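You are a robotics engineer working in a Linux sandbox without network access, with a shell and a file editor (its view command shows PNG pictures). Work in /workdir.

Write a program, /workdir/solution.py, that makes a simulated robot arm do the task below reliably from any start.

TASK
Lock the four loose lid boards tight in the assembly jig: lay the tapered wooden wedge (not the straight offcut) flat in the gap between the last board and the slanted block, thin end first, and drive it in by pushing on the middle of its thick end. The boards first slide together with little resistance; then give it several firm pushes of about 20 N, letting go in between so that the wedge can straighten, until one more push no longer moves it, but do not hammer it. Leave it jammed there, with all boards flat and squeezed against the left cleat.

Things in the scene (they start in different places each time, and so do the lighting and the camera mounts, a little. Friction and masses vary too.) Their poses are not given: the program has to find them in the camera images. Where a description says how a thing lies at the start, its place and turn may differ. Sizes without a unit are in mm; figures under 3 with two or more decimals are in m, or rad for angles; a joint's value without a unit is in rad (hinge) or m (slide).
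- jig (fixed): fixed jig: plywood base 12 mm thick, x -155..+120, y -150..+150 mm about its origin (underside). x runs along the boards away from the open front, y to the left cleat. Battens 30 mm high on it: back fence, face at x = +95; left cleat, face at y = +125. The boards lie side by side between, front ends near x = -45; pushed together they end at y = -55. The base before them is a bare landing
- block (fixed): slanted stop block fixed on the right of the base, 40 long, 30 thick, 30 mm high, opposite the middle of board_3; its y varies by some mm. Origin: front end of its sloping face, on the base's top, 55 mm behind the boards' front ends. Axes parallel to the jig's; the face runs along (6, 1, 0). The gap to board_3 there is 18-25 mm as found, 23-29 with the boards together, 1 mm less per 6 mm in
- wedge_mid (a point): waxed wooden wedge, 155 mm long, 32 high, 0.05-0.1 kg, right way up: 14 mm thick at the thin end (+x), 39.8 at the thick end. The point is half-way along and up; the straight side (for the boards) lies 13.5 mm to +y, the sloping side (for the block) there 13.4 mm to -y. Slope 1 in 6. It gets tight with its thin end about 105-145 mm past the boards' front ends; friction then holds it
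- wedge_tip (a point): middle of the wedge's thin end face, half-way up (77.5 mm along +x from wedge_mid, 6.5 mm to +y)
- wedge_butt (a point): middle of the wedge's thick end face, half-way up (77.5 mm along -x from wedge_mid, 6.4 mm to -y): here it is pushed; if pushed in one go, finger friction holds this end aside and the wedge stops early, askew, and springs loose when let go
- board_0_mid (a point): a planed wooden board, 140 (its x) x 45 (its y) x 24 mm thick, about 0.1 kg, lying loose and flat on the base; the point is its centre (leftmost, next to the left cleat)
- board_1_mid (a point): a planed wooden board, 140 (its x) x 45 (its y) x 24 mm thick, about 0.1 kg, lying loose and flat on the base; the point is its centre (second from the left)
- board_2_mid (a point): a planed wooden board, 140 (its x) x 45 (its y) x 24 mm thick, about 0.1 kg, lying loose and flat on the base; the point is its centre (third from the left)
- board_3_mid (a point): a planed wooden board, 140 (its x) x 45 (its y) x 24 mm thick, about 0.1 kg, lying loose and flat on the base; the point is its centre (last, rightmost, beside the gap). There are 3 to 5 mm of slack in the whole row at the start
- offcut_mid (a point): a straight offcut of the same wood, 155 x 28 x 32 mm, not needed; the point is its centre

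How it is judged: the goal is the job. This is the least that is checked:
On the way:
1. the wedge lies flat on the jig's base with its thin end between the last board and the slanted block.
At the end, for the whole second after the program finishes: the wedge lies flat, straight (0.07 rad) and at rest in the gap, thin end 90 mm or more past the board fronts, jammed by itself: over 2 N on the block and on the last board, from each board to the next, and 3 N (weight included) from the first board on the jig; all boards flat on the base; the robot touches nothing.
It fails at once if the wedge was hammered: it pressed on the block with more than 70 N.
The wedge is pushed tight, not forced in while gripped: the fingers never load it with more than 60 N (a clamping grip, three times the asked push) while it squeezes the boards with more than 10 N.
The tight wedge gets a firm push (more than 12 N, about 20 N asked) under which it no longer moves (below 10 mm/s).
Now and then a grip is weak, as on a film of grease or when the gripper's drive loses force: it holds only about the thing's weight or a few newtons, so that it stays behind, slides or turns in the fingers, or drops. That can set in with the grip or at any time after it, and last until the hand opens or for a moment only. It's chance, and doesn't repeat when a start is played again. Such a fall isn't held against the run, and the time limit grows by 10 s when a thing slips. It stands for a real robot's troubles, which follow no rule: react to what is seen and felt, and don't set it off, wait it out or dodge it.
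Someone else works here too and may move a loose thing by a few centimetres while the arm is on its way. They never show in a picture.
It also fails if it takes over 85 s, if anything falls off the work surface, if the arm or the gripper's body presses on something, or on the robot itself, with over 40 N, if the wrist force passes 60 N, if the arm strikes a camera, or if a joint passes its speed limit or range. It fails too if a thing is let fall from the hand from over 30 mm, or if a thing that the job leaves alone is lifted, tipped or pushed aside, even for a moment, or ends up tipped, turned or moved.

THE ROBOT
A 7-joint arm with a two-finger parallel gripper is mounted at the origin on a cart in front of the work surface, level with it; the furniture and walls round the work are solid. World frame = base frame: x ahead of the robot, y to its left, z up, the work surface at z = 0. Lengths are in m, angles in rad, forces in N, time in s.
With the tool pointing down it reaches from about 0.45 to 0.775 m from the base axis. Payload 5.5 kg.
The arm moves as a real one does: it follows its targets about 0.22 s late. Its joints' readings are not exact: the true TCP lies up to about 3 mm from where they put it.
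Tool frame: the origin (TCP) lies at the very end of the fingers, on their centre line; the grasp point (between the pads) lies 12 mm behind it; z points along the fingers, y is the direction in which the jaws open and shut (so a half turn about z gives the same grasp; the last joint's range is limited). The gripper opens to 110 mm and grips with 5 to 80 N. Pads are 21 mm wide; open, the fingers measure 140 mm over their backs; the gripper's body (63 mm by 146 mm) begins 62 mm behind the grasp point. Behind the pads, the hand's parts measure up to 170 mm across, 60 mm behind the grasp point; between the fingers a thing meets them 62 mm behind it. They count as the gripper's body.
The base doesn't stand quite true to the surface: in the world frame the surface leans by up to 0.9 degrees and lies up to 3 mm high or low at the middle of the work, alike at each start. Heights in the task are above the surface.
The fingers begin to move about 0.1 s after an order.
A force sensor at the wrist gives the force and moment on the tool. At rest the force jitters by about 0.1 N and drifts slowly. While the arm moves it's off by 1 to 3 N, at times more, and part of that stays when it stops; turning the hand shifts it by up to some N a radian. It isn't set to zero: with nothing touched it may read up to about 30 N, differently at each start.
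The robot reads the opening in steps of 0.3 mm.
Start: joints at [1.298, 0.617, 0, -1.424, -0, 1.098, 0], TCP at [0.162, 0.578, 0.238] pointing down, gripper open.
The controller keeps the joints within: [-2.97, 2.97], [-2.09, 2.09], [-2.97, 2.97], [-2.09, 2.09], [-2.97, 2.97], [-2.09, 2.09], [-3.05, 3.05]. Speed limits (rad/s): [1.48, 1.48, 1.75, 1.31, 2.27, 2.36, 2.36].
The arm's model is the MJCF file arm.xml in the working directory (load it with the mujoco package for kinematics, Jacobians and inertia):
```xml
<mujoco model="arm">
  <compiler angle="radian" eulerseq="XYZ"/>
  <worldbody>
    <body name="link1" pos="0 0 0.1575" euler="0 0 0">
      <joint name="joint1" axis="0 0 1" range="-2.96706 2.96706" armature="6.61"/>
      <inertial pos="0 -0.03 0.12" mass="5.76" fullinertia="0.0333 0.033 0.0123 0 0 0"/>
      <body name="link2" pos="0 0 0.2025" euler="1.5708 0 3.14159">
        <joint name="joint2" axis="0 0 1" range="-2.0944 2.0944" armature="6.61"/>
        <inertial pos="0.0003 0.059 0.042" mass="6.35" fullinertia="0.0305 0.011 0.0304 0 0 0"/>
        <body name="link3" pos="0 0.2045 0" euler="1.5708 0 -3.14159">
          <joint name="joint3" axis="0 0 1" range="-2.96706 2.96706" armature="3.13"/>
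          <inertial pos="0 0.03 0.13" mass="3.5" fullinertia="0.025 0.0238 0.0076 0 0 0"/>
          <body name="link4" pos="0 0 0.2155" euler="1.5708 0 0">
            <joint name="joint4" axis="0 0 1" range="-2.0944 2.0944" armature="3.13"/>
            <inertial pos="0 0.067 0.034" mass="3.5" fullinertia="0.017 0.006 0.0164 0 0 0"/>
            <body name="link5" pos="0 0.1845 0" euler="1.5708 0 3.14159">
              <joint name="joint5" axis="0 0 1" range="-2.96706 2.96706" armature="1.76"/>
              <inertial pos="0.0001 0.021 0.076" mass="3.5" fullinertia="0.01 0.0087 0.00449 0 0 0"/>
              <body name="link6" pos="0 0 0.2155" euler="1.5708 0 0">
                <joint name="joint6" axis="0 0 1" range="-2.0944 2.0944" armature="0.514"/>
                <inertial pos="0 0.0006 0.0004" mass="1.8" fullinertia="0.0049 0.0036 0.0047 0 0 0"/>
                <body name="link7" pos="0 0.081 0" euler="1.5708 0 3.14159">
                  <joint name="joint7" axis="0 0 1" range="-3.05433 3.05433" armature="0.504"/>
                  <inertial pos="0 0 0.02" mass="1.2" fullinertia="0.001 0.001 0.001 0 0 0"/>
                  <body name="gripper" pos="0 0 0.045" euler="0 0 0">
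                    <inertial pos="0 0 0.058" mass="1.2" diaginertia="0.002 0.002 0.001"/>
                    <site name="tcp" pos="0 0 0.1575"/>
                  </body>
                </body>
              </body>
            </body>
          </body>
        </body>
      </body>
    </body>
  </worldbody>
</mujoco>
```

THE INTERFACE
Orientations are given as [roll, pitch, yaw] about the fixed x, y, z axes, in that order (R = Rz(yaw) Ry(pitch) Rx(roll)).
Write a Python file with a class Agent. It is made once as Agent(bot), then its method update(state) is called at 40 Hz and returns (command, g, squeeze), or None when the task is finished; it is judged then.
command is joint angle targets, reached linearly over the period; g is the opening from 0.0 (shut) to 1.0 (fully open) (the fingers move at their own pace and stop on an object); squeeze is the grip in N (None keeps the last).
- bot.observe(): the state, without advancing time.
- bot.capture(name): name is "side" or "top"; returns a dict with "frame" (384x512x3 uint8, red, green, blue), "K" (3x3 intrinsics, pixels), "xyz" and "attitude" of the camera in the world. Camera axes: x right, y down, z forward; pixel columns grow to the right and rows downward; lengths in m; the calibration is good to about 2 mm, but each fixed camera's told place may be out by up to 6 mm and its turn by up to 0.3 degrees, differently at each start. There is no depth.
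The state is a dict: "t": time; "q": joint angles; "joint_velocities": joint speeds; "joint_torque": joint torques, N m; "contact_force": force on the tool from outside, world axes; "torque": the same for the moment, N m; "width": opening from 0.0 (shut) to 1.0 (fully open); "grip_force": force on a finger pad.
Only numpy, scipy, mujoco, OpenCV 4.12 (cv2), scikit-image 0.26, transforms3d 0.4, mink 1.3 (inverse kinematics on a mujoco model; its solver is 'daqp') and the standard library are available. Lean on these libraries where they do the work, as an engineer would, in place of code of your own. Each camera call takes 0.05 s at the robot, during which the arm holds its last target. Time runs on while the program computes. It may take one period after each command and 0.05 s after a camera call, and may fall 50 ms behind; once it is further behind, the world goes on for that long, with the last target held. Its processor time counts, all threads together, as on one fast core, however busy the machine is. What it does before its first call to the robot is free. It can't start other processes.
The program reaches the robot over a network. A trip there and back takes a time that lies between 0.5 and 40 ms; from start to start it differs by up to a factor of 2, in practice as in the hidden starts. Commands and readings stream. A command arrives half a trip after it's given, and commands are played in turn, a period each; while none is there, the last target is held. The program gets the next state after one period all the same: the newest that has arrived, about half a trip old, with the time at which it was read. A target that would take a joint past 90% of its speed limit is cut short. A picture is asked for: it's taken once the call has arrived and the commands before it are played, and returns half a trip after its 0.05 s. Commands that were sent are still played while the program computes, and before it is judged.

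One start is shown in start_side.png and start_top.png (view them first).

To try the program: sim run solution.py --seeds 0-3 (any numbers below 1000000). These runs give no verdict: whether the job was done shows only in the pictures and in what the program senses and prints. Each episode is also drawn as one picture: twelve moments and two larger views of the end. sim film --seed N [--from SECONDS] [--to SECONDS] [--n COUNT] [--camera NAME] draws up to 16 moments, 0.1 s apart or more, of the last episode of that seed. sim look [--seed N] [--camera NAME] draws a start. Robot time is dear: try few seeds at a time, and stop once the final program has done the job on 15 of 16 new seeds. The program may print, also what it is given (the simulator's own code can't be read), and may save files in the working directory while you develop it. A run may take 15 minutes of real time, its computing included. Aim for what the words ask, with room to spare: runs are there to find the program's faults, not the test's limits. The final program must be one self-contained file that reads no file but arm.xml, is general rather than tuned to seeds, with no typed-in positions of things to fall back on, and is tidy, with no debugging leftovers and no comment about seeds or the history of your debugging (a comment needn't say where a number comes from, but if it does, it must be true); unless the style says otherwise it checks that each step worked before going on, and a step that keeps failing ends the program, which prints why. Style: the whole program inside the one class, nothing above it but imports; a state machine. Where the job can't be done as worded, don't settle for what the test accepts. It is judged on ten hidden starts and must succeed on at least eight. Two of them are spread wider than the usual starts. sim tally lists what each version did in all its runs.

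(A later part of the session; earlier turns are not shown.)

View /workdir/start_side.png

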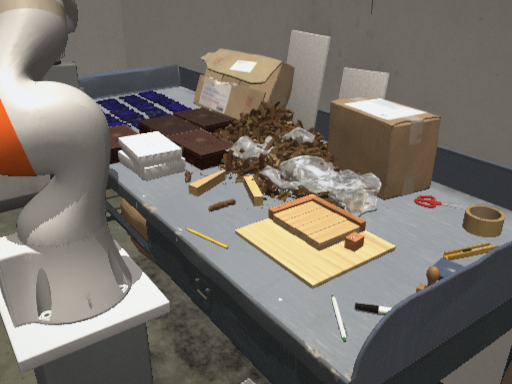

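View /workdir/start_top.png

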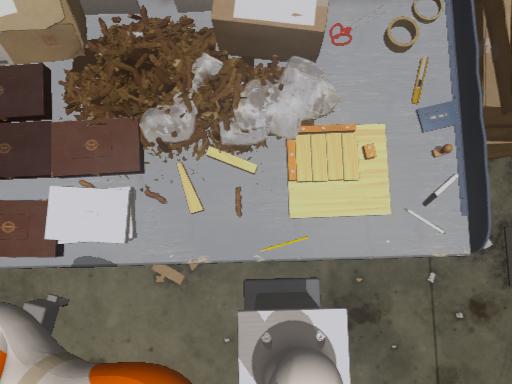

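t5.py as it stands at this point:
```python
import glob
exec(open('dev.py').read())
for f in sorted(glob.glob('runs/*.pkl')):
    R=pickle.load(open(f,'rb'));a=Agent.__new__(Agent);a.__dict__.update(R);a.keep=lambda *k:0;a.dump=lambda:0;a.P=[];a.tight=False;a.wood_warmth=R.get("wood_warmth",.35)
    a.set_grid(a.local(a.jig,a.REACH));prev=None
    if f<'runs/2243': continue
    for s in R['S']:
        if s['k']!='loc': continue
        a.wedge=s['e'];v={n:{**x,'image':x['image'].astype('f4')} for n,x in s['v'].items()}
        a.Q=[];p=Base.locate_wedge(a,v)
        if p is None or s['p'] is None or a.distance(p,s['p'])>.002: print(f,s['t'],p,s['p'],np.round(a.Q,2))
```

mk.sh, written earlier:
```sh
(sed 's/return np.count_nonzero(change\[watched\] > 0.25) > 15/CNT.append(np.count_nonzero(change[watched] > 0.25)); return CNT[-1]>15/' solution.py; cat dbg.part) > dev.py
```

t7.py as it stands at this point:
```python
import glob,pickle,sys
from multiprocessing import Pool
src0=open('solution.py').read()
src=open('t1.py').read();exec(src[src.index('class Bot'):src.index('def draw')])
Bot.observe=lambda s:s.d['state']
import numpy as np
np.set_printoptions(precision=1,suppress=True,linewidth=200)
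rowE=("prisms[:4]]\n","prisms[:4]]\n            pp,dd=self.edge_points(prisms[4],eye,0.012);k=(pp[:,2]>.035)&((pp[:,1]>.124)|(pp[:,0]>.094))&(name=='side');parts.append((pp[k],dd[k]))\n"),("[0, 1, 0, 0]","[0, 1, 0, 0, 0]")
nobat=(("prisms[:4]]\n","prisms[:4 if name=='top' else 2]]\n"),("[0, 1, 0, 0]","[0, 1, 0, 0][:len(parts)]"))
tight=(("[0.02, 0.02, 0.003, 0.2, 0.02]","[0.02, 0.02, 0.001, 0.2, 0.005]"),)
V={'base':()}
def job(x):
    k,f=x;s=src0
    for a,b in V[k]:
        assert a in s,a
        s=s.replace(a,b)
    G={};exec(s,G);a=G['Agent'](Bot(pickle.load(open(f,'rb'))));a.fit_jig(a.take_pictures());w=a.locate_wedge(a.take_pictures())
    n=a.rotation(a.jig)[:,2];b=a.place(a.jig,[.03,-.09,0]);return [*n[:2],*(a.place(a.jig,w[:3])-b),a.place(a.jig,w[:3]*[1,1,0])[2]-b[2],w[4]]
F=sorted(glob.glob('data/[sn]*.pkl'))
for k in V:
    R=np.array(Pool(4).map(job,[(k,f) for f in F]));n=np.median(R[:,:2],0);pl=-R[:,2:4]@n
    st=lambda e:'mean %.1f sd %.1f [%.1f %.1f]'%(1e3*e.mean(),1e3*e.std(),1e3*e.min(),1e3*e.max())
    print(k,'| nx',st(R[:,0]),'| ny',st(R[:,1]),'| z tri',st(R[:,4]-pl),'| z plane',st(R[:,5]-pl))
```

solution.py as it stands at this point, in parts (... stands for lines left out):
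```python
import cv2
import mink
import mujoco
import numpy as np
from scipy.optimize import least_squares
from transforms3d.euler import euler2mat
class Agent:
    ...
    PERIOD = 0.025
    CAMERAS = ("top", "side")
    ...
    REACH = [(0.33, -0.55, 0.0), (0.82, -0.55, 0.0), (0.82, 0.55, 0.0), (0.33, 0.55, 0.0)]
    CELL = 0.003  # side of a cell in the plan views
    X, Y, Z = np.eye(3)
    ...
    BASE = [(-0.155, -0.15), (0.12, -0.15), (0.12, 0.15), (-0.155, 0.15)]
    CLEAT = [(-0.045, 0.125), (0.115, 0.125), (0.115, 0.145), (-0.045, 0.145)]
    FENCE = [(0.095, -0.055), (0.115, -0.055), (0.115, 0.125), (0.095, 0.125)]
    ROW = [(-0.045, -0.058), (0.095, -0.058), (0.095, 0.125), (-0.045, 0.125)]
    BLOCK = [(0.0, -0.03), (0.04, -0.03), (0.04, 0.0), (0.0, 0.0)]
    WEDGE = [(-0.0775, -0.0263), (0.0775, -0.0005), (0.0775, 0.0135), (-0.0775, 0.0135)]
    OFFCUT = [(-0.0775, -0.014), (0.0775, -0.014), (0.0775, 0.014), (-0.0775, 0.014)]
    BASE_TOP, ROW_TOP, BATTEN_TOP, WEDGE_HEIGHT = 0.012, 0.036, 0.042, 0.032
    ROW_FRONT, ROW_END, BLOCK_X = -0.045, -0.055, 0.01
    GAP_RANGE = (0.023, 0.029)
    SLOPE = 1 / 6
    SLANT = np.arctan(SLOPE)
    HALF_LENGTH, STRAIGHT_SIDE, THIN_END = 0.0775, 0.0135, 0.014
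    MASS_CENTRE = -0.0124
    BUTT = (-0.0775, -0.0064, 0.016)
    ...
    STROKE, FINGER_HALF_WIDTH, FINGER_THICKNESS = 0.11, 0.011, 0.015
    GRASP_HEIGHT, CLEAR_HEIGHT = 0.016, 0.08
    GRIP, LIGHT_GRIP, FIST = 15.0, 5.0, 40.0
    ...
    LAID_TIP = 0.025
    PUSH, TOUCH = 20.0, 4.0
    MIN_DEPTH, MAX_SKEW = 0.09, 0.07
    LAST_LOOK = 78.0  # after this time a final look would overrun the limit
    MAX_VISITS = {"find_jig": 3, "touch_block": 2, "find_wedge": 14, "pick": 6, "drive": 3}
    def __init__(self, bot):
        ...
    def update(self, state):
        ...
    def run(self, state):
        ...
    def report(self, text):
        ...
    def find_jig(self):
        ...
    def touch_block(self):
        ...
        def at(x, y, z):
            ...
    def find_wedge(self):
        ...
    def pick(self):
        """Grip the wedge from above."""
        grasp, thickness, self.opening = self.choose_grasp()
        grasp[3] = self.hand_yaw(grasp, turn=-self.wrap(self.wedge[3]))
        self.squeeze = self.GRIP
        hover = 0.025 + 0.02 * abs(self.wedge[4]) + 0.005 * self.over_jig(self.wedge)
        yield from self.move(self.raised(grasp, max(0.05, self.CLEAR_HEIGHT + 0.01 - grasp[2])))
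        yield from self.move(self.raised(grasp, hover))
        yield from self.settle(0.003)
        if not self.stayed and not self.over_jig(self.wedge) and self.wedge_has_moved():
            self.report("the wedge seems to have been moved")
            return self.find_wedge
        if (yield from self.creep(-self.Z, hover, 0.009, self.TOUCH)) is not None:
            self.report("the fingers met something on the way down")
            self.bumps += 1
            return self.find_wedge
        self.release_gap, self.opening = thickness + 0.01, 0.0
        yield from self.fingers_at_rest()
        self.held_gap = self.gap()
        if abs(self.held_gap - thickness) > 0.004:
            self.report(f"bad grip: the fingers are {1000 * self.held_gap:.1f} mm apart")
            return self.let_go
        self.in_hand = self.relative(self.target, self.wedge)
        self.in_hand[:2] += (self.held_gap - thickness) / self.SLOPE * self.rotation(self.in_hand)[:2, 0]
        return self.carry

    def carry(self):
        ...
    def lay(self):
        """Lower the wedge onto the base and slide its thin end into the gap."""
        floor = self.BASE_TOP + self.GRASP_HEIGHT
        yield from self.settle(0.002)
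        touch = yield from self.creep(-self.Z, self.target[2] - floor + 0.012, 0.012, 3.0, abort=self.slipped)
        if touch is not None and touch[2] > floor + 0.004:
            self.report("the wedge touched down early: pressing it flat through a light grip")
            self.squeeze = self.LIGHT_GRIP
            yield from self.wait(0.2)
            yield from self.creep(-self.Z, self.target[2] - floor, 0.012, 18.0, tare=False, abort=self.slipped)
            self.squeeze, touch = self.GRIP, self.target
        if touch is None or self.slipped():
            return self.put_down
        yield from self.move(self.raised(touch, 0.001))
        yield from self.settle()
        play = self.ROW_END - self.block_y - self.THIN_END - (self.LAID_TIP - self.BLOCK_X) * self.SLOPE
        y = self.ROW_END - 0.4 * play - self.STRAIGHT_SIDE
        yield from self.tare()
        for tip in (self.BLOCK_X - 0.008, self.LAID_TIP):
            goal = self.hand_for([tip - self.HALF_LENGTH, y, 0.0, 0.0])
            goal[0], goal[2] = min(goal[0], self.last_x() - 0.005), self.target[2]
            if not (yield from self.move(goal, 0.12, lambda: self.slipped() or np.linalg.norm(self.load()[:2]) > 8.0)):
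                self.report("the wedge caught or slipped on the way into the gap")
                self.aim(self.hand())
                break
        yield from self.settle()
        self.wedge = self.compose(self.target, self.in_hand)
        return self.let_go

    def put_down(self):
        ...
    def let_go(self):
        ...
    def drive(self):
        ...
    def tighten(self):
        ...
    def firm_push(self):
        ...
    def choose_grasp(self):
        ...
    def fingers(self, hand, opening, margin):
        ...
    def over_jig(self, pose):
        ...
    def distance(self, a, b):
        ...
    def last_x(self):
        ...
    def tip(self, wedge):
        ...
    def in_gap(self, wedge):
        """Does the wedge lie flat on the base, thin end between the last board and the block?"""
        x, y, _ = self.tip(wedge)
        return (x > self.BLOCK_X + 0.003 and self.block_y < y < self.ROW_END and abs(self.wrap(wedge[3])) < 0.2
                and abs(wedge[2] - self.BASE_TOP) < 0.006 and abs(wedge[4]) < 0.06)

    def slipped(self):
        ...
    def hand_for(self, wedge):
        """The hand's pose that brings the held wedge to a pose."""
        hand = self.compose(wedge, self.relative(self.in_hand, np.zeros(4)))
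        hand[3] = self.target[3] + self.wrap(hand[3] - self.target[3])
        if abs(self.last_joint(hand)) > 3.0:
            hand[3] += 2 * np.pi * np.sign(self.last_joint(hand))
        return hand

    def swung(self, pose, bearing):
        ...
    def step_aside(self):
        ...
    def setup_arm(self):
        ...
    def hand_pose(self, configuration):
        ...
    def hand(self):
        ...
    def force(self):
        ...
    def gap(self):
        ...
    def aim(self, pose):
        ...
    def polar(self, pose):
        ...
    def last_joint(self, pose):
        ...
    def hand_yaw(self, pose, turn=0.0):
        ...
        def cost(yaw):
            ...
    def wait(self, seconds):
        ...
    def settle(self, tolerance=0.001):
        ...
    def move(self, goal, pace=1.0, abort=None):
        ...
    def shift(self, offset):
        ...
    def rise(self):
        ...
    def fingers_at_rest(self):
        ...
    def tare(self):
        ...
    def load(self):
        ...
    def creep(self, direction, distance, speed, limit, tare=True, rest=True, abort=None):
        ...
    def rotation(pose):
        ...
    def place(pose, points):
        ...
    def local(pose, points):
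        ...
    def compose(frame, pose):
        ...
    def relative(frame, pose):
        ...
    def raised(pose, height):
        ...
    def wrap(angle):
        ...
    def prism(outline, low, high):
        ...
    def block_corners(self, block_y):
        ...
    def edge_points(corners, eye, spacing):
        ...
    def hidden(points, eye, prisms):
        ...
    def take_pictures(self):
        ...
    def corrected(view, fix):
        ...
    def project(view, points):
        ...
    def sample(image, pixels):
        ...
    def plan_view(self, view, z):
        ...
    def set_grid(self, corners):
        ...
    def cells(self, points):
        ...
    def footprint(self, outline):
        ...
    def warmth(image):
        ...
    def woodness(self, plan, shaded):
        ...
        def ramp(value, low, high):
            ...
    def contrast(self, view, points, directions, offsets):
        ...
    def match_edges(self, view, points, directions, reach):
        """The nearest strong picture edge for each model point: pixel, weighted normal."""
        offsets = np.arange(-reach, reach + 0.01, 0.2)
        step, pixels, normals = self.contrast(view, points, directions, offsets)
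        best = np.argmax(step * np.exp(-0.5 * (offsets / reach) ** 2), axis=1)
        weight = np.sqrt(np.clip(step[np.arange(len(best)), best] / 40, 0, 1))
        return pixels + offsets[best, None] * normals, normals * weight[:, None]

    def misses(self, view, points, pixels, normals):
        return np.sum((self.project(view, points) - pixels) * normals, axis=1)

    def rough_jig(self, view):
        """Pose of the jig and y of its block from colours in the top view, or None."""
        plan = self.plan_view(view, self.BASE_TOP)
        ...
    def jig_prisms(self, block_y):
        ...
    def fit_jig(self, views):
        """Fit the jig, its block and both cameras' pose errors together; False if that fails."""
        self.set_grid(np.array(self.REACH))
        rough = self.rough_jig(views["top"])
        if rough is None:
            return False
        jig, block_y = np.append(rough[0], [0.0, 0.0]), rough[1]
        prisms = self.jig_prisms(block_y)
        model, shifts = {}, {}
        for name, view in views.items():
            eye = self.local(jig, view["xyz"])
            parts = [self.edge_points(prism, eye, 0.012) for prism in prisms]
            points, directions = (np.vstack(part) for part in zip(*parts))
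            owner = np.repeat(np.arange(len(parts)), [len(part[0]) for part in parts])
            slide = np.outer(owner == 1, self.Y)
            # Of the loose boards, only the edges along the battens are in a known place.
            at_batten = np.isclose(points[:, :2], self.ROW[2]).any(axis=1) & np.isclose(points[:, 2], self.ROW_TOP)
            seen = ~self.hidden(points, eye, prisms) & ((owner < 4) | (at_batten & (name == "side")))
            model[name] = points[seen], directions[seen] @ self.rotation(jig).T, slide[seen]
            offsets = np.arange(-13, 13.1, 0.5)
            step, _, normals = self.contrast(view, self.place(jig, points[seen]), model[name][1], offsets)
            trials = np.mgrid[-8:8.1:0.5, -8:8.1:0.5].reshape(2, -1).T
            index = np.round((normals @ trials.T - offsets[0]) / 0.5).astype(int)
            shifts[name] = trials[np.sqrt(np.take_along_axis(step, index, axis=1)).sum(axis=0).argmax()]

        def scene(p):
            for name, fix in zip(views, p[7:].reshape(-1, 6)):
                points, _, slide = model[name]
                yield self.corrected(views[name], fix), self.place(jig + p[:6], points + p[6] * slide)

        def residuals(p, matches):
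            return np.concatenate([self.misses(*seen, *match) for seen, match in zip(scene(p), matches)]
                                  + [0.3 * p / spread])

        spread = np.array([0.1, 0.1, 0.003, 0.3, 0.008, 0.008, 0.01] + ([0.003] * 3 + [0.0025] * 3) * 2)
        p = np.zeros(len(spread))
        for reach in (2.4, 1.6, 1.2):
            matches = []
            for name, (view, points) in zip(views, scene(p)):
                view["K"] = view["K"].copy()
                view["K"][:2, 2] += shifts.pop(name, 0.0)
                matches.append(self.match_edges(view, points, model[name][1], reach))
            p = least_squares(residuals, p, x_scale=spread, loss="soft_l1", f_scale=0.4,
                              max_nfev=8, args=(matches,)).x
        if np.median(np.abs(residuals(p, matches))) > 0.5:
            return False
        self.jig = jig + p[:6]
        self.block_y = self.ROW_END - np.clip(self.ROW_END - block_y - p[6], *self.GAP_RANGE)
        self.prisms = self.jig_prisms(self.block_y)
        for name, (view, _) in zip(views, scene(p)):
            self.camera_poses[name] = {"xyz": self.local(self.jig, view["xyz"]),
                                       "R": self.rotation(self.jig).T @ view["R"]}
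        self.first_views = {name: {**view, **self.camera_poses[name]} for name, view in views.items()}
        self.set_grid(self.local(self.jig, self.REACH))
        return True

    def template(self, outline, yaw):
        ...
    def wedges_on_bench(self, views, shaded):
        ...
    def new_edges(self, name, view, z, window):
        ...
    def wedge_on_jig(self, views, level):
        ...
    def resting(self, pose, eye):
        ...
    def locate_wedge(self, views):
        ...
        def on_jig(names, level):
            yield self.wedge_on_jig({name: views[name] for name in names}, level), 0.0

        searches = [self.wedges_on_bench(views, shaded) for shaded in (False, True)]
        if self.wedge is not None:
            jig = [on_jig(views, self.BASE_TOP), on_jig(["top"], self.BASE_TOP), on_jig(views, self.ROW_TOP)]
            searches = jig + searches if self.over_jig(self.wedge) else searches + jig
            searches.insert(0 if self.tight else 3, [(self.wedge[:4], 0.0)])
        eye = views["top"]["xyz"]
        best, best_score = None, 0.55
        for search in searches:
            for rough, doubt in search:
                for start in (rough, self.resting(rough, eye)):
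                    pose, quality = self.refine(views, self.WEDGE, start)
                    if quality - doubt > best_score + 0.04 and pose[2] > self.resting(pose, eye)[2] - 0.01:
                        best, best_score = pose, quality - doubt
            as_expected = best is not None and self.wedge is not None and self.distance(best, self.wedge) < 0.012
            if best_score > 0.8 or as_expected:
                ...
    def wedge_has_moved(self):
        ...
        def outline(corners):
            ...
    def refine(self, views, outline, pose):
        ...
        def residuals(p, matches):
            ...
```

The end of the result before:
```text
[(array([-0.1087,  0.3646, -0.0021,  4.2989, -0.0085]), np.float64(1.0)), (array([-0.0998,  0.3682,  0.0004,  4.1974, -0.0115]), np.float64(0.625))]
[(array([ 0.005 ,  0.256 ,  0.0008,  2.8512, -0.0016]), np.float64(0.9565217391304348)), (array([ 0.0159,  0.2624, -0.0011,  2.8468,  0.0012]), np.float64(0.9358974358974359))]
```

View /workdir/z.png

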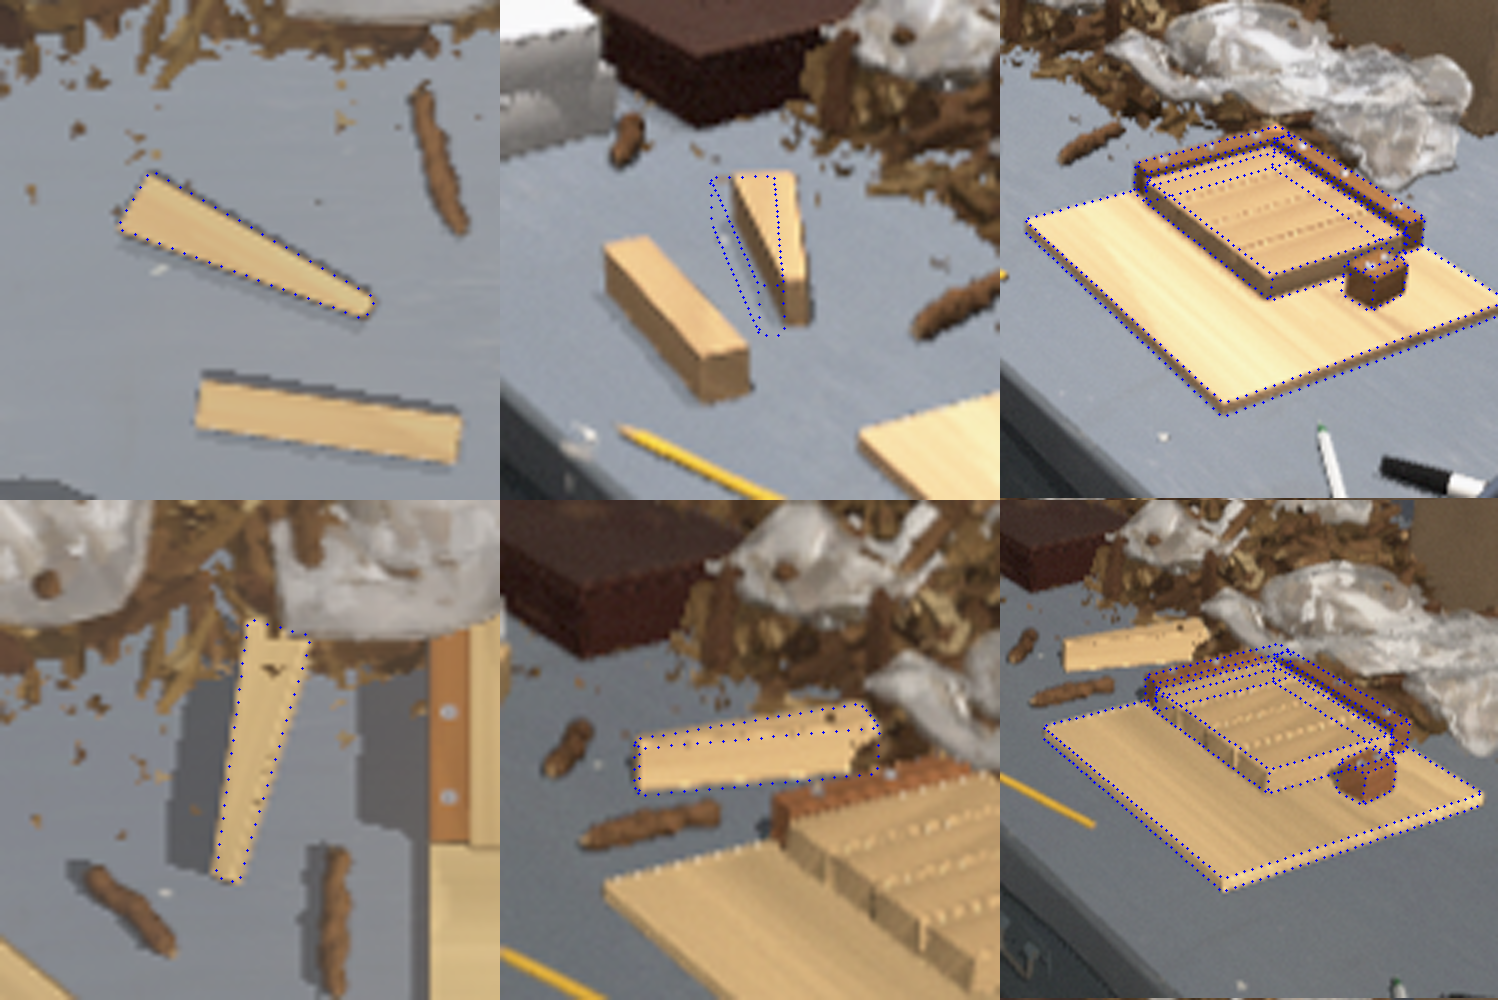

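```bash
cd /workdir; cat > t7.py <<'E'
import glob,pickle,sys
from multiprocessing import Pool
src=open('t1.py').read();exec(src[src.index('class Bot'):src.index('def draw')])
Bot.observe=lambda s:s.d['state']
import numpy as np
np.set_printoptions(precision=2,suppress=True,linewidth=200)
def job(x):
    k,f=x
    G={};exec(open(k).read(),G);a=G['Agent'](Bot(pickle.load(open(f,'rb'))));a.fit_jig(a.take_pictures());V=a.take_pictures();w=a.locate_wedge(V)
    p,q=a.refine(V,a.WEDGE,w);t=a.refine({'top':V['top']},a.WEDGE,w)[0]
    return [*a.rotation(a.jig)[:2,2],p[2],q,*a.place(a.jig,w[:3])[:2],a.jig[3]]
F=sorted(glob.glob('data/[sn]*.pkl'));O=[]
for k in sys.argv[1:]:
    R=np.array(Pool(4).map(job,[(k,f) for f in F]));O.append(R)
    st=lambda e:'mean %.1f sd %.1f [%.1f %.1f]'%(1e3*e.mean(),1e3*e.std(),1e3*e.min(),1e3*e.max())
    print(k,len(F),'| nx',st(R[:,0]),'| ny',st(R[:,1]),'| z',st(R[:,2]),'q',R[:,3].mean().round(3),[(F[i][5:8],R[i,3].round(2)) for i in R[:,3].argsort()[:4]])
d=np.linalg.norm((O[0]-O[-1])[:,4:6],axis=1);print([(F[i][5:8],round(1e3*d[i],1),round(1e3*(O[0]-O[-1])[i,6],1)) for i in d.argsort()[-5:]])
E
python - <<'E'
exec(open('ed.py').read())
rep("        model, shifts = {}, {}\n","        model = {}\n")
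between("            offsets = np.arange(-13","        if np.median(np.abs(residuals",'''
        def scene(p, name):
            points, _, slide = model[name]
            fix = dict(zip(views, p[7:].reshape(-1, 6)))[name]
            return self.corrected(views[name], fix), self.place(jig + p[:6], points + p[6] * slide)

        def residuals(p, matches):
            return np.concatenate([self.misses(*scene(p, name), *match) for name, match in matches.items()]
                                  + [0.3 * p / spread])

        spread = np.array([0.1, 0.1, 0.003, 0.3, 0.008, 0.008, 0.01] + ([0.003] * 3 + [0.0025] * 3) * 2)
        p, matches = np.zeros(len(spread)), {}
        # The top view goes first: the side view has many parallel edges and needs a good start.
        for names, reach in ((["top"], 2.4), (["top"], 1.6), (views, 2.0), (views, 1.6), (views, 1.2)):
            for name in names:
                view, points = scene(p, name)
                if name not in matches:
                    view = self.aligned(view, points, model[name][1])
                matches[name] = self.match_edges(view, points, model[name][1], reach)
            p = least_squares(residuals, p, x_scale=spread, loss="soft_l1", f_scale=0.4,
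                              max_nfev=8, args=(matches,)).x
''')
rep("        for name, (view, _) in zip(views, scene(p)):\n","        for name in views:\n            view, _ = scene(p, name)\n")
rep('''    def misses(self''','''    def aligned(self, view, points, directions):
        """The view with its picture centre shifted so that the model's edges fall on strong ones."""
        offsets = np.arange(-13, 13.1, 0.5)
        step, _, normals = self.contrast(view, points, directions, offsets)
        shifts = np.mgrid[-8:8.1:0.5, -8:8.1:0.5].reshape(2, -1).T
        index = np.round((normals @ shifts.T - offsets[0]) / 0.5).astype(int)
        intrinsics = view["K"].copy()
        intrinsics[:2, 2] += shifts[np.sqrt(np.take_along_axis(step, index, axis=1)).sum(axis=0).argmax()]
        return {**view, "K": intrinsics}

    def misses(self''')
save()
E
OMP_NUM_THREADS=1 python t7.py v18.py solution.py
```

```text
v18.py 66 | nx mean -0.3 sd 2.3 [-4.8 5.1] | ny mean -7.4 sd 3.4 [-15.4 1.2] | z mean -0.1 sd 1.9 [-7.0 9.6] q 0.951 [('n65', np.float64(0.62)), ('s4.', np.float64(0.82)), ('n15', np.float64(0.85)), ('n43', np.float64(0.86))]
solution.py 66 | nx mean -1.9 sd 5.6 [-36.0 6.8] | ny mean -6.4 sd 4.3 [-17.3 6.8] | z mean 0.1 sd 2.2 [-7.7 8.6] q 0.952 [('n37', np.float64(0.78)), ('s4.', np.float64(0.84)), ('n41', np.float64(0.85)), ('n15', np.float64(0.87))]
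[('n46', np.float64(5.7), np.float64(4.2)), ('n40', np.float64(6.6), np.float64(2.8)), ('n47', np.float64(8.2), np.float64(-0.1)), ('n65', np.float64(9.9), np.float64(-0.0)), ('n37', np.float64(17.3), np.float64(7.2))]
```

```bash
cd /workdir; python - <<'E'
exec(open('ed.py').read())
between("        spread = np.array([0.1, 0.1","        self.jig = jig + p",'''        def improve(p, names, reaches, nudge):
            matches = {}
            for reach in reaches:
                for name in names:
                    view, points = scene(p, name)
                    if name not in matches:
                        view = self.aligned(view, points, model[name][1])
                        view["K"][:2, 2] += np.multiply(nudge, name == "side")
                    matches[name] = self.match_edges(view, points, model[name][1], reach)
                p = least_squares(residuals, p, x_scale=spread, loss="soft_l1", f_scale=0.4,
                                  max_nfev=5, args=(matches,)).x
            steps = [self.contrast(*scene(p, name), model[name][1], np.zeros(1))[0] for name in names]
            merit = np.sqrt(np.vstack(steps)).sum() - 3 * np.sum((p / spread) ** 2)
            return merit, p, np.median(np.abs(residuals(p, matches)))

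        spread = np.array([0.1, 0.1, 0.003, 0.3, 0.008, 0.008, 0.01] + ([0.003] * 3 + [0.0025] * 3) * 2)
        # The side view has many parallel edges to lock on to, so it is tried from several starts.
        _, start, _ = improve(np.zeros(len(spread)), ["top"], (2.4, 1.6), 0)
        _, p, miss = max((improve(start, views, (2.4, 1.6, 1.2), nudge)
                          for nudge in ((0, 0), (2, 0), (-2, 0), (0, 2), (0, -2))), key=lambda fit: fit[0])
        if miss > 0.5:
            return False
''')
save()
E
sed 's/- 3 \* np.sum/- 1 * np.sum/' solution.py > va.py; sed 's/- 3 \* np.sum/- 8 * np.sum/' solution.py > vb.py; OMP_NUM_THREADS=1 python t7.py v18.py va.py vb.py solution.py; python - <<'E'
import glob,pickle,time
exec(open('solution.py').read())
src=open('t1.py').read();exec(src[src.index('class Bot'):src.index('def draw')])
Bot.observe=lambda s:s.d['state']
a=Agent(Bot(pickle.load(open('data/s0.pkl','rb'))));t=time.process_time();a.fit_jig(a.take_pictures());print(time.process_time()-t)
E
```

```text
v18.py 66 | nx mean -0.3 sd 2.3 [-4.8 5.1] | ny mean -7.4 sd 3.4 [-15.4 1.2] | z mean -0.1 sd 1.9 [-7.0 9.6] q 0.951 [('n65', np.float64(0.62)), ('s4.', np.float64(0.82)), ('n15', np.float64(0.85)), ('n43', np.float64(0.86))]
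va.py 66 | nx mean -0.8 sd 3.0 [-11.6 6.4] | ny mean -6.8 sd 3.7 [-14.6 3.7] | z mean -0.1 sd 1.3 [-3.0 3.6] q 0.957 [('s4.', np.float64(0.83)), ('n15', np.float64(0.86)), ('n23', np.float64(0.88)), ('n20', np.float64(0.89))]
vb.py 66 | nx mean -0.9 sd 3.0 [-11.6 6.4] | ny mean -6.5 sd 3.5 [-12.0 3.7] | z mean 0.1 sd 1.3 [-3.0 3.6] q 0.958 [('s4.', np.float64(0.86)), ('n15', np.float64(0.86)), ('n43', np.float64(0.87)), ('n23', np.float64(0.88))]
solution.py 66 | nx mean -0.8 sd 3.0 [-11.6 6.4] | ny mean -6.7 sd 3.5 [-12.0 3.7] | z mean -0.1 sd 1.3 [-3.0 3.6] q 0.958 [('s4.', np.float64(0.83)), ('n15', np.float64(0.86)), ('n23', np.float64(0.88)), ('n20', np.float64(0.89))]
[('s11', np.float64(3.4), np.float64(-3.0)), ('n36', np.float64(3.6), np.float64(0.7)), ('n37', np.float64(4.6), np.float64(-1.7)), ('n41', np.float64(6.4), np.float64(2.0)), ('n65', np.float64(10.9), np.float64(1.0))]
0.47698107700000003
```

```bash
cd /workdir; python - <<'E'
exec(open('ed.py').read())
between("                for start in (rough, self.resting","            as_expected",'''                trials = [(views, rough, 0.0), (views, self.resting(rough, eye), 0.0)]
                if not self.over_jig(rough):
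                    # Litter may hide an end of the wedge, or all of it from the side.
                    trials += [(views, self.compose(rough, [along, 0, 0, 0]), 0.06) for along in (-0.02, 0.02)]
                    trials += [({"top": views["top"]}, rough, 0.25)]
                for used, start, handicap in trials:
                    pose, quality = self.refine(used, self.WEDGE, start)
                    score = quality - doubt - handicap
                    if score > best_score + 0.04 and pose[2] > self.resting(pose, eye)[2] - 0.01:
                        best, best_score = pose, score
''')
rep("            goal[0], goal[2] = min(goal[0], self.last_x() - 0.005), self.target[2]\n","            goal[2] = self.target[2]\n")
rep('''brings the held wedge to a pose."""''','''brings the held wedge to a pose, or as near as the boards let the fingers come."""''')
rep("        hand[3] = self.target[3] + self.wrap(hand[3]","        hand[0] = min(hand[0], self.last_x() - 0.005)\n        hand[3] = self.target[3] + self.wrap(hand[3]")
rep("abs(self.held_gap - thickness) > 0.004","abs(self.held_gap - thickness) > 0.006")
save()
E
sh mk.sh; OMP_NUM_THREADS=1 python t7.py vb.py solution.py; python t5.py; sim run dev.py --seeds 508,510 | grep -v " end "; awk 'length>120{print FNR}' solution.py; python -m pyflakes solution.py 2>&1 | head
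```

```text
vb.py 66 | nx mean -0.9 sd 3.0 [-11.6 6.4] | ny mean -6.5 sd 3.5 [-12.0 3.7] | z mean 0.1 sd 1.3 [-3.0 3.6] q 0.958 [('s4.', np.float64(0.86)), ('n15', np.float64(0.86)), ('n43', np.float64(0.87)), ('n23', np.float64(0.88))]
solution.py 66 | nx mean -0.8 sd 3.0 [-11.6 6.4] | ny mean -6.7 sd 3.5 [-12.0 3.7] | z mean -0.1 sd 1.3 [-3.0 3.6] q 0.958 [('s4.', np.float64(0.83)), ('n15', np.float64(0.86)), ('n23', np.float64(0.88)), ('n20', np.float64(0.89))]
[('n39', np.float64(1.1), np.float64(0.1)), ('s8.', np.float64(1.3), np.float64(-2.4)), ('n23', np.float64(2.2), np.float64(1.1)), ('n42', np.float64(2.6), np.float64(-0.4)), ('s4.', np.float64(9.9), np.float64(-3.1))]
runs/224579_2063.pkl 52.9917 [-0.0052 -0.0682  0.0122  6.2774 -0.0152] [-0.0059 -0.0669  0.0111  0.0199  0.0029] [0.79 0.79]
runs/224672_2145.pkl 63.775 [-0.0001 -0.069   0.0137  0.0188  0.0056] [ 0.002  -0.0674  0.0127  0.0194  0.0027] [0.81 0.81]
runs/224911_2213.pkl 12.375 [-0.1566  0.4316  0.      4.4986 -0.    ] None [0.82 0.57 0.82 0.82 0.84 0.83 1.  ]
runs/224911_2213.pkl 13.275 [-0.1566  0.4326  0.      4.4939 -0.    ] None [0.83 0.55 0.83 0.83 0.83 0.84 1.  ]
runs/224911_2213.pkl 14.1917 [-0.1567  0.4322  0.      4.4915 -0.    ] None [0.83 0.54 0.83 0.83 0.83 0.84 1.  ]
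runs/225538_2677.pkl 12.4583 [-0.1544  0.4458  0.      4.4972 -0.    ] [-0.1568  0.4321  0.0026  4.4933  0.0185] [0.83 0.55 0.83 0.83 0.93 0.84 1.  ]
runs/225889_2938.pkl 29.1917 [-0.0595 -0.0737  0.0124  6.3022  0.021 ] [-0.0528 -0.0725  0.012   0.0067  0.0044] [0.74 0.5 ]
seed 508: ran (60.43 s, 0.79 s of it while the program computed)
  peaks (forces smoothed over 0.04 s; joint_speed as a share of its limit): {'wrist_N': 22.32, 'joint_speed': 0.75}; upsets: ['wedge was moved 34 mm at 16.4 s']
  printed:
       locate [-0.0936  0.3638  0.      4.2953 -0.    ] [0.95 0.71 0.95 0.95 0.95 0.97 1.  ] 0.61s
    runs/226613_3489.pkl
       grasp thick 29.6 open 50.6
       moved True 438
     17.7 s  the wedge seems to have been moved
       locate [-0.1269  0.3702  0.      4.2955 -0.    ] [0.94 0.7  0.94 0.94 0.97 0.94 1.  ] 0.59s
       grasp thick 31.6 open 52.6
       moved False 0
       locate [-0.0561 -0.0738  0.0137 -0.0085  0.0014] [0.93 0.93] 0.17s
     55.7 s  pushes gained (mm): 0.01 0.04 0.02
       F 19/0/4 19/-1/5 19/-1/4 20/-1/4 tip by touch 79.7 pred 81.4
       locate [ 0.0024 -0.0695  0.0135 -0.0027 -0.    ] [0.97 0.97] 0.06s
     59.1 s  done: the wedge is tight, 125 mm past the board fronts
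seed 510: ran (55.35 s, 0.92 s of it while the program computed)
  peaks (forces smoothed over 0.04 s; joint_speed as a share of its limit): {'wrist_N': 22.0, 'joint_speed': 0.74}
  printed:
       locate [ 0.0056  0.2564  0.      2.848  -0.    ] [0.91 0.77 0.91 0.91 0.93 0.7  0.8  0.93 0.78 0.93 0.93 0.61 0.69 0.96] 1.10s
    runs/226612_3488.pkl
       grasp thick 29.6 open 50.6
       moved False 0
       locate [-0.0615 -0.075   0.0142  0.0082 -0.0066] [0.66 0.66] 0.17s
     51.0 s  pushes gained (mm): 0.04 -0.00 0.03
       F 20/-0/4 19/-1/3 19/-1/3 19/-1/1 tip by touch 95.3 pred 98.2
       locate [ 0.0182 -0.0697  0.0108 -0.0007  0.0077] [0.67 0.67] 0.05s
     54.0 s  done: the wedge is tight, 141 mm past the board fronts
seed 508 drawn, picture: /workdir/pics/film_118_508.png
seed 510 drawn, picture: /workdir/pics/film_118_510.png
2 run
```

```bash
cd /workdir; sed -i 's/x > self.BLOCK_X + 0.003 and/x > self.BLOCK_X and/' solution.py; sim run solution.py --seeds 600-607 | grep -v "drawn\|printed"; sim run solution.py --seeds 608-615 | grep -v "drawn\|printed"; sim tally solution.py | tail -1; python - <<'E'
import cv2,glob,numpy as np
ims=[]
for s in range(600,616):
    im=cv2.imread(sorted(glob.glob(f'pics/film_*_{s}.png'))[-1]);c=cv2.resize(im[790:970,210:500],None,fx=1.6,fy=1.6,interpolation=cv2.INTER_CUBIC)
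    cv2.putText(c,str(s),(4,280),0,.7,(0,0,255),2);ims.append(c)
cv2.imwrite('z.png',np.vstack([np.hstack(ims[i:i+4]) for i in range(0,16,4)]))
E
```

View /workdir/z.png

```text
seed 600: ran (57.23 s, 0.78 s of it while the program computed)
  peaks (forces smoothed over 0.04 s; joint_speed as a share of its limit): {'wrist_N': 21.9, 'joint_speed': 0.75}
     52.4 s  pushes gained (mm): 0.04 0.03 0.02
     55.9 s  done: the wedge is tight, 113 mm past the board fronts
seed 601: ran (55.39 s, 0.7 s of it while the program computed)
  peaks (forces smoothed over 0.04 s; joint_speed as a share of its limit): {'wrist_N': 22.68, 'joint_speed': 0.75}
     50.6 s  pushes gained (mm): 0.05 0.03 0.02
     54.1 s  done: the wedge is tight, 123 mm past the board fronts
seed 602: ran (68.02 s, 0.69 s of it while the program computed)
  peaks (forces smoothed over 0.04 s; joint_speed as a share of its limit): {'wrist_N': 22.34, 'joint_speed': 0.75}
     26.3 s  the wedge slipped
     63.4 s  pushes gained (mm): 0.01 0.01 0.01
     66.7 s  done: the wedge is tight, 124 mm past the board fronts
seed 603: ran (53.56 s, 0.64 s of it while the program computed)
  peaks (forces smoothed over 0.04 s; joint_speed as a share of its limit): {'wrist_N': 21.38, 'joint_speed': 0.73}
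     48.8 s  pushes gained (mm): 0.01 0.02 0.02
     52.2 s  done: the wedge is tight, 113 mm past the board fronts
seed 604: ran (55.04 s, 0.57 s of it while the program computed)
  peaks (forces smoothed over 0.04 s; joint_speed as a share of its limit): {'wrist_N': 23.38, 'joint_speed': 0.74}; upsets: ['wedge was moved 19 mm at 2.0 s']
     50.3 s  pushes gained (mm): 0.03 0.02 0.02
     53.7 s  done: the wedge is tight, 131 mm past the board fronts
seed 605: ran (53.96 s, 0.56 s of it while the program computed)
  peaks (forces smoothed over 0.04 s; joint_speed as a share of its limit): {'wrist_N': 22.9, 'joint_speed': 0.73}
     49.3 s  pushes gained (mm): 0.10 0.02 0.02
     52.6 s  done: the wedge is tight, 132 mm past the board fronts
seed 606: ran (54.55 s, 0.57 s of it while the program computed)
  peaks (forces smoothed over 0.04 s; joint_speed as a share of its limit): {'wrist_N': 22.75, 'joint_speed': 0.73}; upsets: ['wedge was moved 31 mm at 1.5 s']
     50.0 s  pushes gained (mm): 0.23 0.03 0.03
     53.2 s  done: the wedge is tight, 139 mm past the board fronts
seed 607: ran (55.19 s, 0.58 s of it while the program computed)
  peaks (forces smoothed over 0.04 s; joint_speed as a share of its limit): {'wrist_N': 22.54, 'joint_speed': 0.74}; upsets: ['wedge was moved 21 mm at 1.7 s']
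     50.6 s  pushes gained (mm): 0.08 0.03 0.02
     53.9 s  done: the wedge is tight, 133 mm past the board fronts
8 run
seed 608: ran (51.87 s, 0.5 s of it while the program computed)
  peaks (forces smoothed over 0.04 s; joint_speed as a share of its limit): {'wrist_N': 21.56, 'joint_speed': 0.73}; upsets: ['wedge was moved 16 mm at 1.5 s']
     47.3 s  pushes gained (mm): 0.01 0.02 0.02
     50.6 s  done: the wedge is tight, 114 mm past the board fronts
seed 609: ran (54.78 s, 0.66 s of it while the program computed)
  peaks (forces smoothed over 0.04 s; joint_speed as a share of its limit): {'wrist_N': 22.25, 'joint_speed': 0.73}; upsets: ['wedge was moved 28 mm at 1.7 s']
     50.1 s  pushes gained (mm): 0.01 0.02 0.01
     53.5 s  done: the wedge is tight, 140 mm past the board fronts
seed 610: ran (52.54 s, 0.59 s of it while the program computed)
  peaks (forces smoothed over 0.04 s; joint_speed as a share of its limit): {'wrist_N': 22.07, 'joint_speed': 0.73}
     47.8 s  pushes gained (mm): 0.04 0.03 0.02
     51.2 s  done: the wedge is tight, 121 mm past the board fronts
seed 611: ran (55.83 s, 0.68 s of it while the program computed)
  peaks (forces smoothed over 0.04 s; joint_speed as a share of its limit): {'wrist_N': 22.43, 'joint_speed': 0.76}
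     51.3 s  pushes gained (mm): 0.36 0.04 0.03
     54.5 s  done: the wedge is tight, 120 mm past the board fronts
seed 612: ran (53.94 s, 0.63 s of it while the program computed)
  peaks (forces smoothed over 0.04 s; joint_speed as a share of its limit): {'wrist_N': 21.69, 'joint_speed': 0.74}
     49.3 s  pushes gained (mm): 0.00 0.02 0.01
     52.6 s  done: the wedge is tight, 133 mm past the board fronts
seed 613: ran (50.27 s, 0.56 s of it while the program computed)
  peaks (forces smoothed over 0.04 s; joint_speed as a share of its limit): {'wrist_N': 22.55, 'joint_speed': 0.74}
     45.7 s  pushes gained (mm): 0.03 0.03 0.01
     49.0 s  done: the wedge is tight, 113 mm past the board fronts
seed 614: ran (54.83 s, 0.6 s of it while the program computed)
  peaks (forces smoothed over 0.04 s; joint_speed as a share of its limit): {'wrist_N': 22.32, 'joint_speed': 0.73}
     50.1 s  pushes gained (mm): 0.04 0.02 0.01
     53.5 s  done: the wedge is tight, 134 mm past the board fronts
seed 615: ran (52.06 s, 0.56 s of it while the program computed)
  peaks (forces smoothed over 0.04 s; joint_speed as a share of its limit): {'wrist_N': 24.02, 'joint_speed': 0.74}; upsets: ['wedge was moved 25 mm at 1.4 s']
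     47.3 s  pushes gained (mm): 0.03 0.02 0.01
     50.7 s  done: the wedge is tight, 118 mm past the board fronts
8 run
version 20, solution.py as it stands: 16 runs, on seeds 600-615; peak wrist force 24 N, highest fall 0 mm, largest shift of a thing to be left alone 0 mm
```

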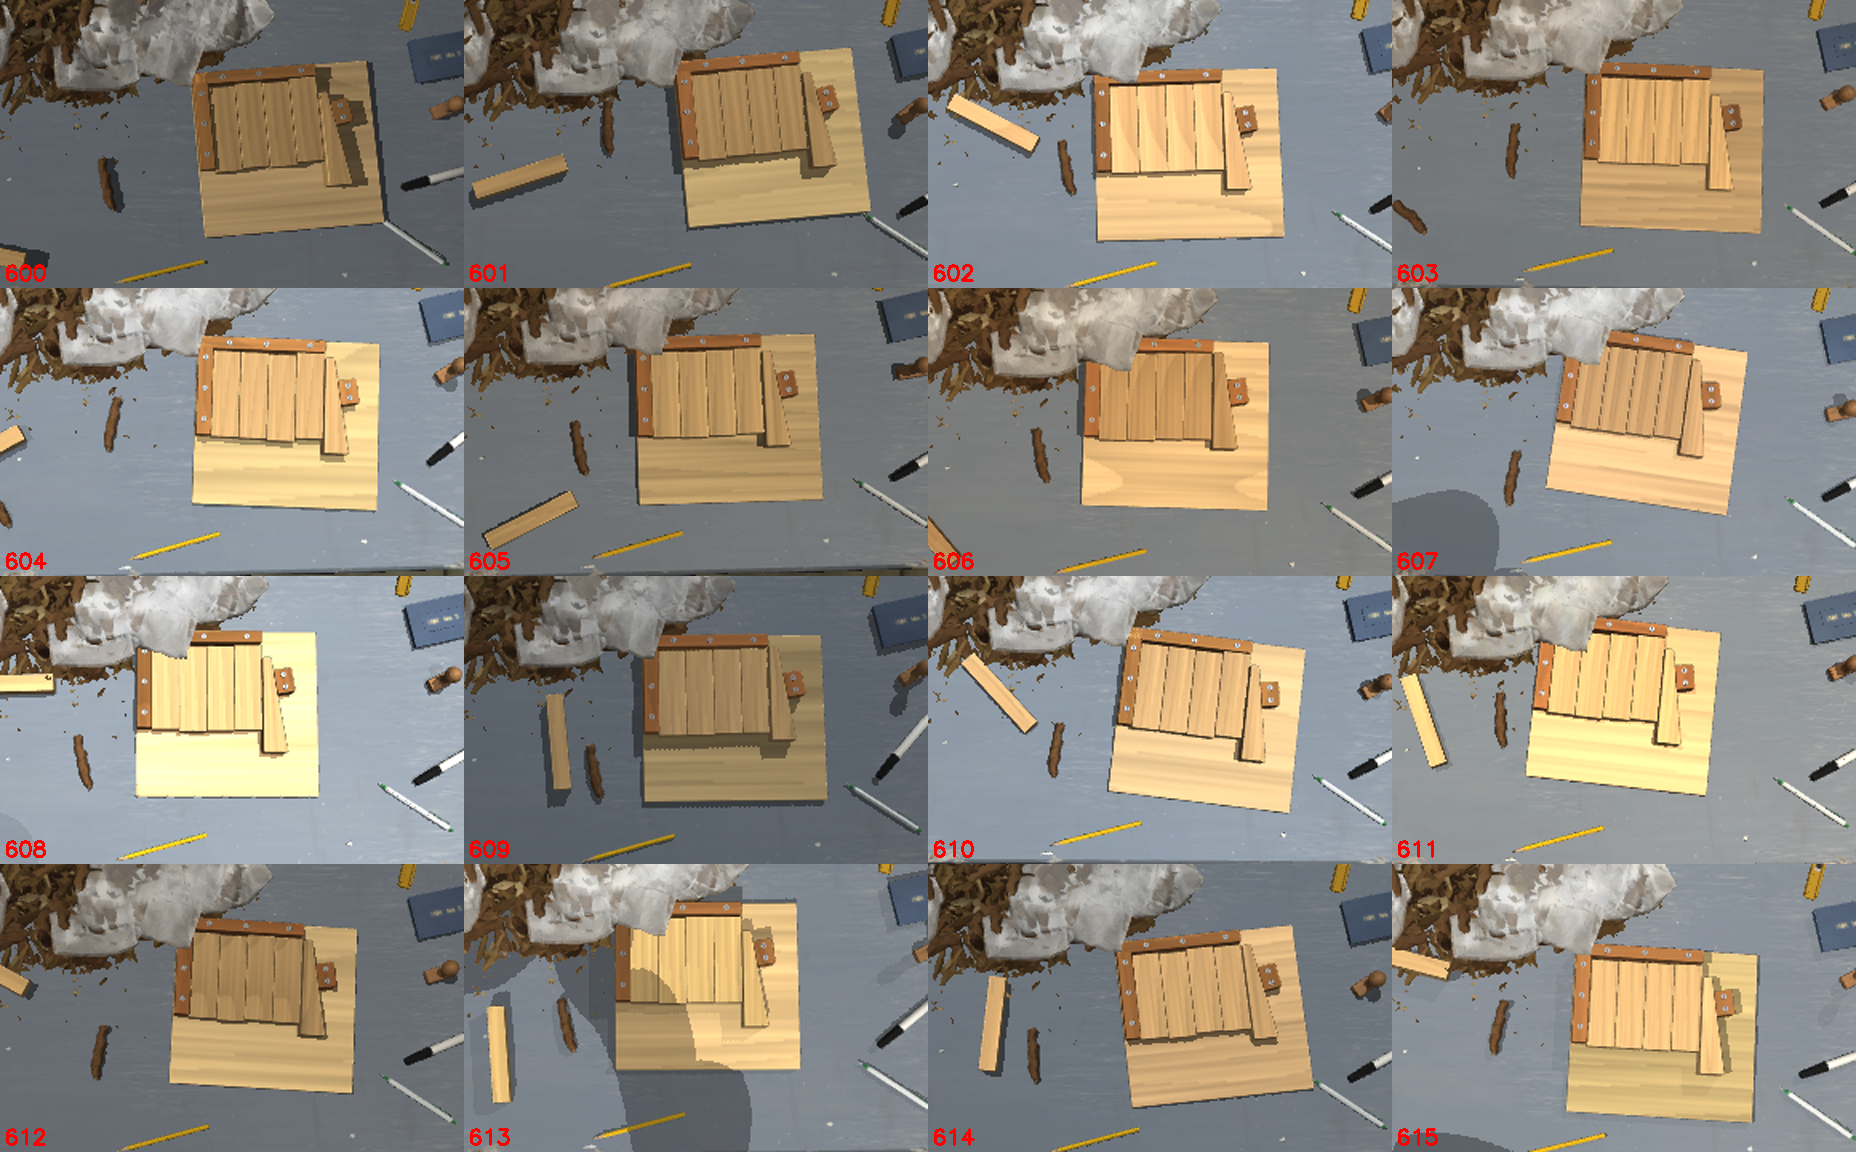

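```bash
cd /workdir; sim film --seed 602 --from 22 --to 29 --n 8 --camera side | tee /tmp/f; cp $(grep -o '/workdir/pics/.*png' /tmp/f) /tmp/f.png; mkdir -p /tmp/dev; for f in *; do case $f in solution.py|arm.xml|start_*|pics) ;; *) mv $f /tmp/dev/;; esac; done; ls; grep -n "print\|seed\|open(" solution.py; grep -n '^[^ ]' solution.py; sim tally solution.py | tail -1
```

View /tmp/f.png

```text
picture: /workdir/pics/part_0_602.png
arm.xml
pics
solution.py
start_side.png
start_top.png
89:        print(f"{self.sensed['t']:5.1f} s  {text}")
316:        itself = self.footprint(self.place(self.wedge, self.prism(self.WEDGE, 0, 0)[0]))
317:        busy[self.footprint(self.prisms[0][0] * 1.04) | (cv2.dilate(np.uint8(itself), np.ones((7, 7))) > 0)] = 0
320:                busy[self.footprint(top)] = 3
328:                clashes = sum(busy[self.footprint(low)].sum() for low, _ in self.fingers(pose, opening, 0.004))
630:    def footprint(self, outline):
700:        inside = self.footprint(cv2.boxPoints(box) * self.CELL + self.grid[0, 0, :2])
708:            battens = sum(orange[self.footprint(self.place(pose, self.prism(outline, 0, 0)[0]))].mean()
711:                score = battens + orange[self.footprint(self.place(pose, self.block_corners(block_y)[1]))].mean()
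798:        wood[self.footprint(self.prisms[0][0] * 1.03)] = 0
799:        cores = cv2.blur(wood, (7, 7)) * self.footprint(self.local(self.jig, self.REACH))
825:            cores[self.footprint(self.place(stick, self.prism(self.OFFCUT, 0, 0)[0] * [1.2, 1.8, 1]))] = 0
1:import cv2
2:import mink
3:import mujoco
4:import numpy as np
5:from scipy.optimize import least_squares
6:from transforms3d.euler import euler2mat
9:class Agent:
version 20, solution.py as it stands: 16 runs, on seeds 600-615; peak wrist force 24 N, highest fall 0 mm, largest shift of a thing to be left alone 0 mm
```

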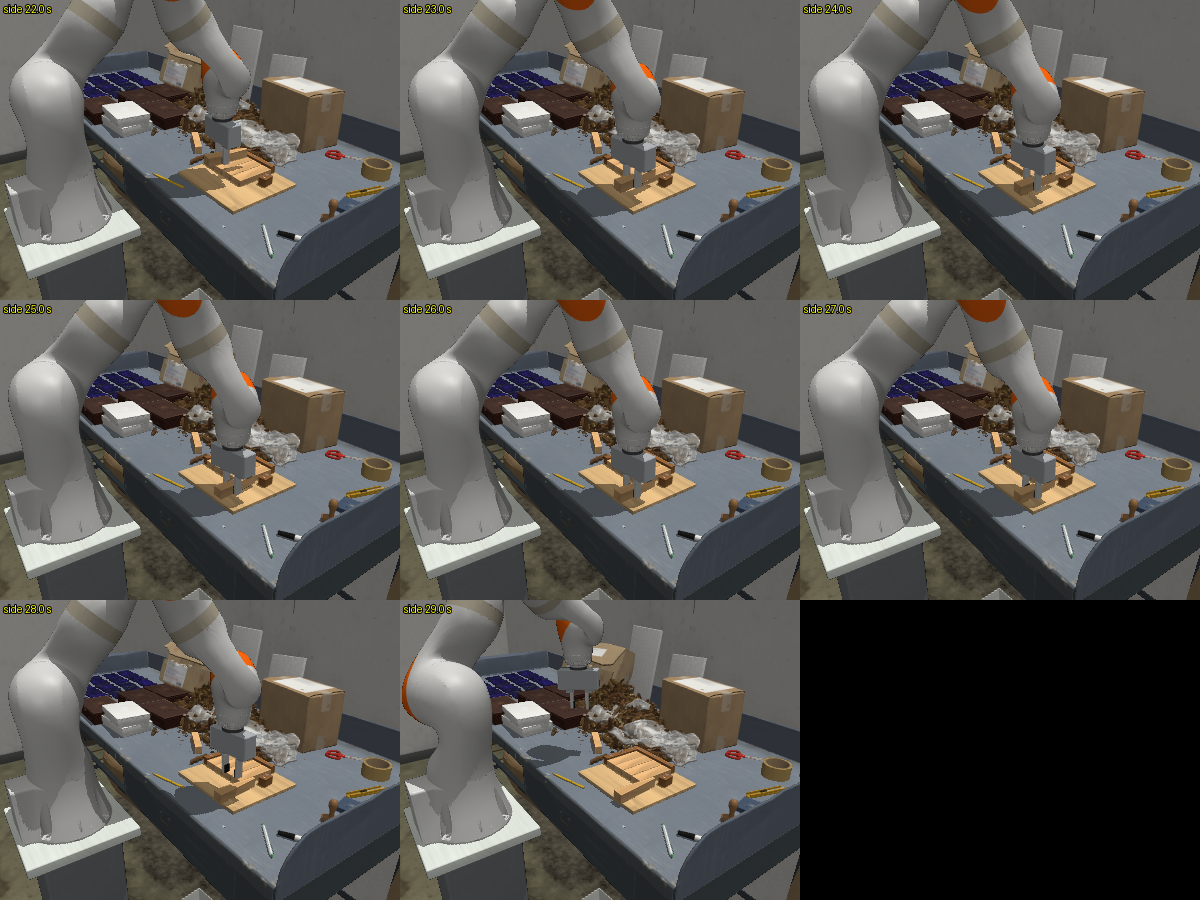

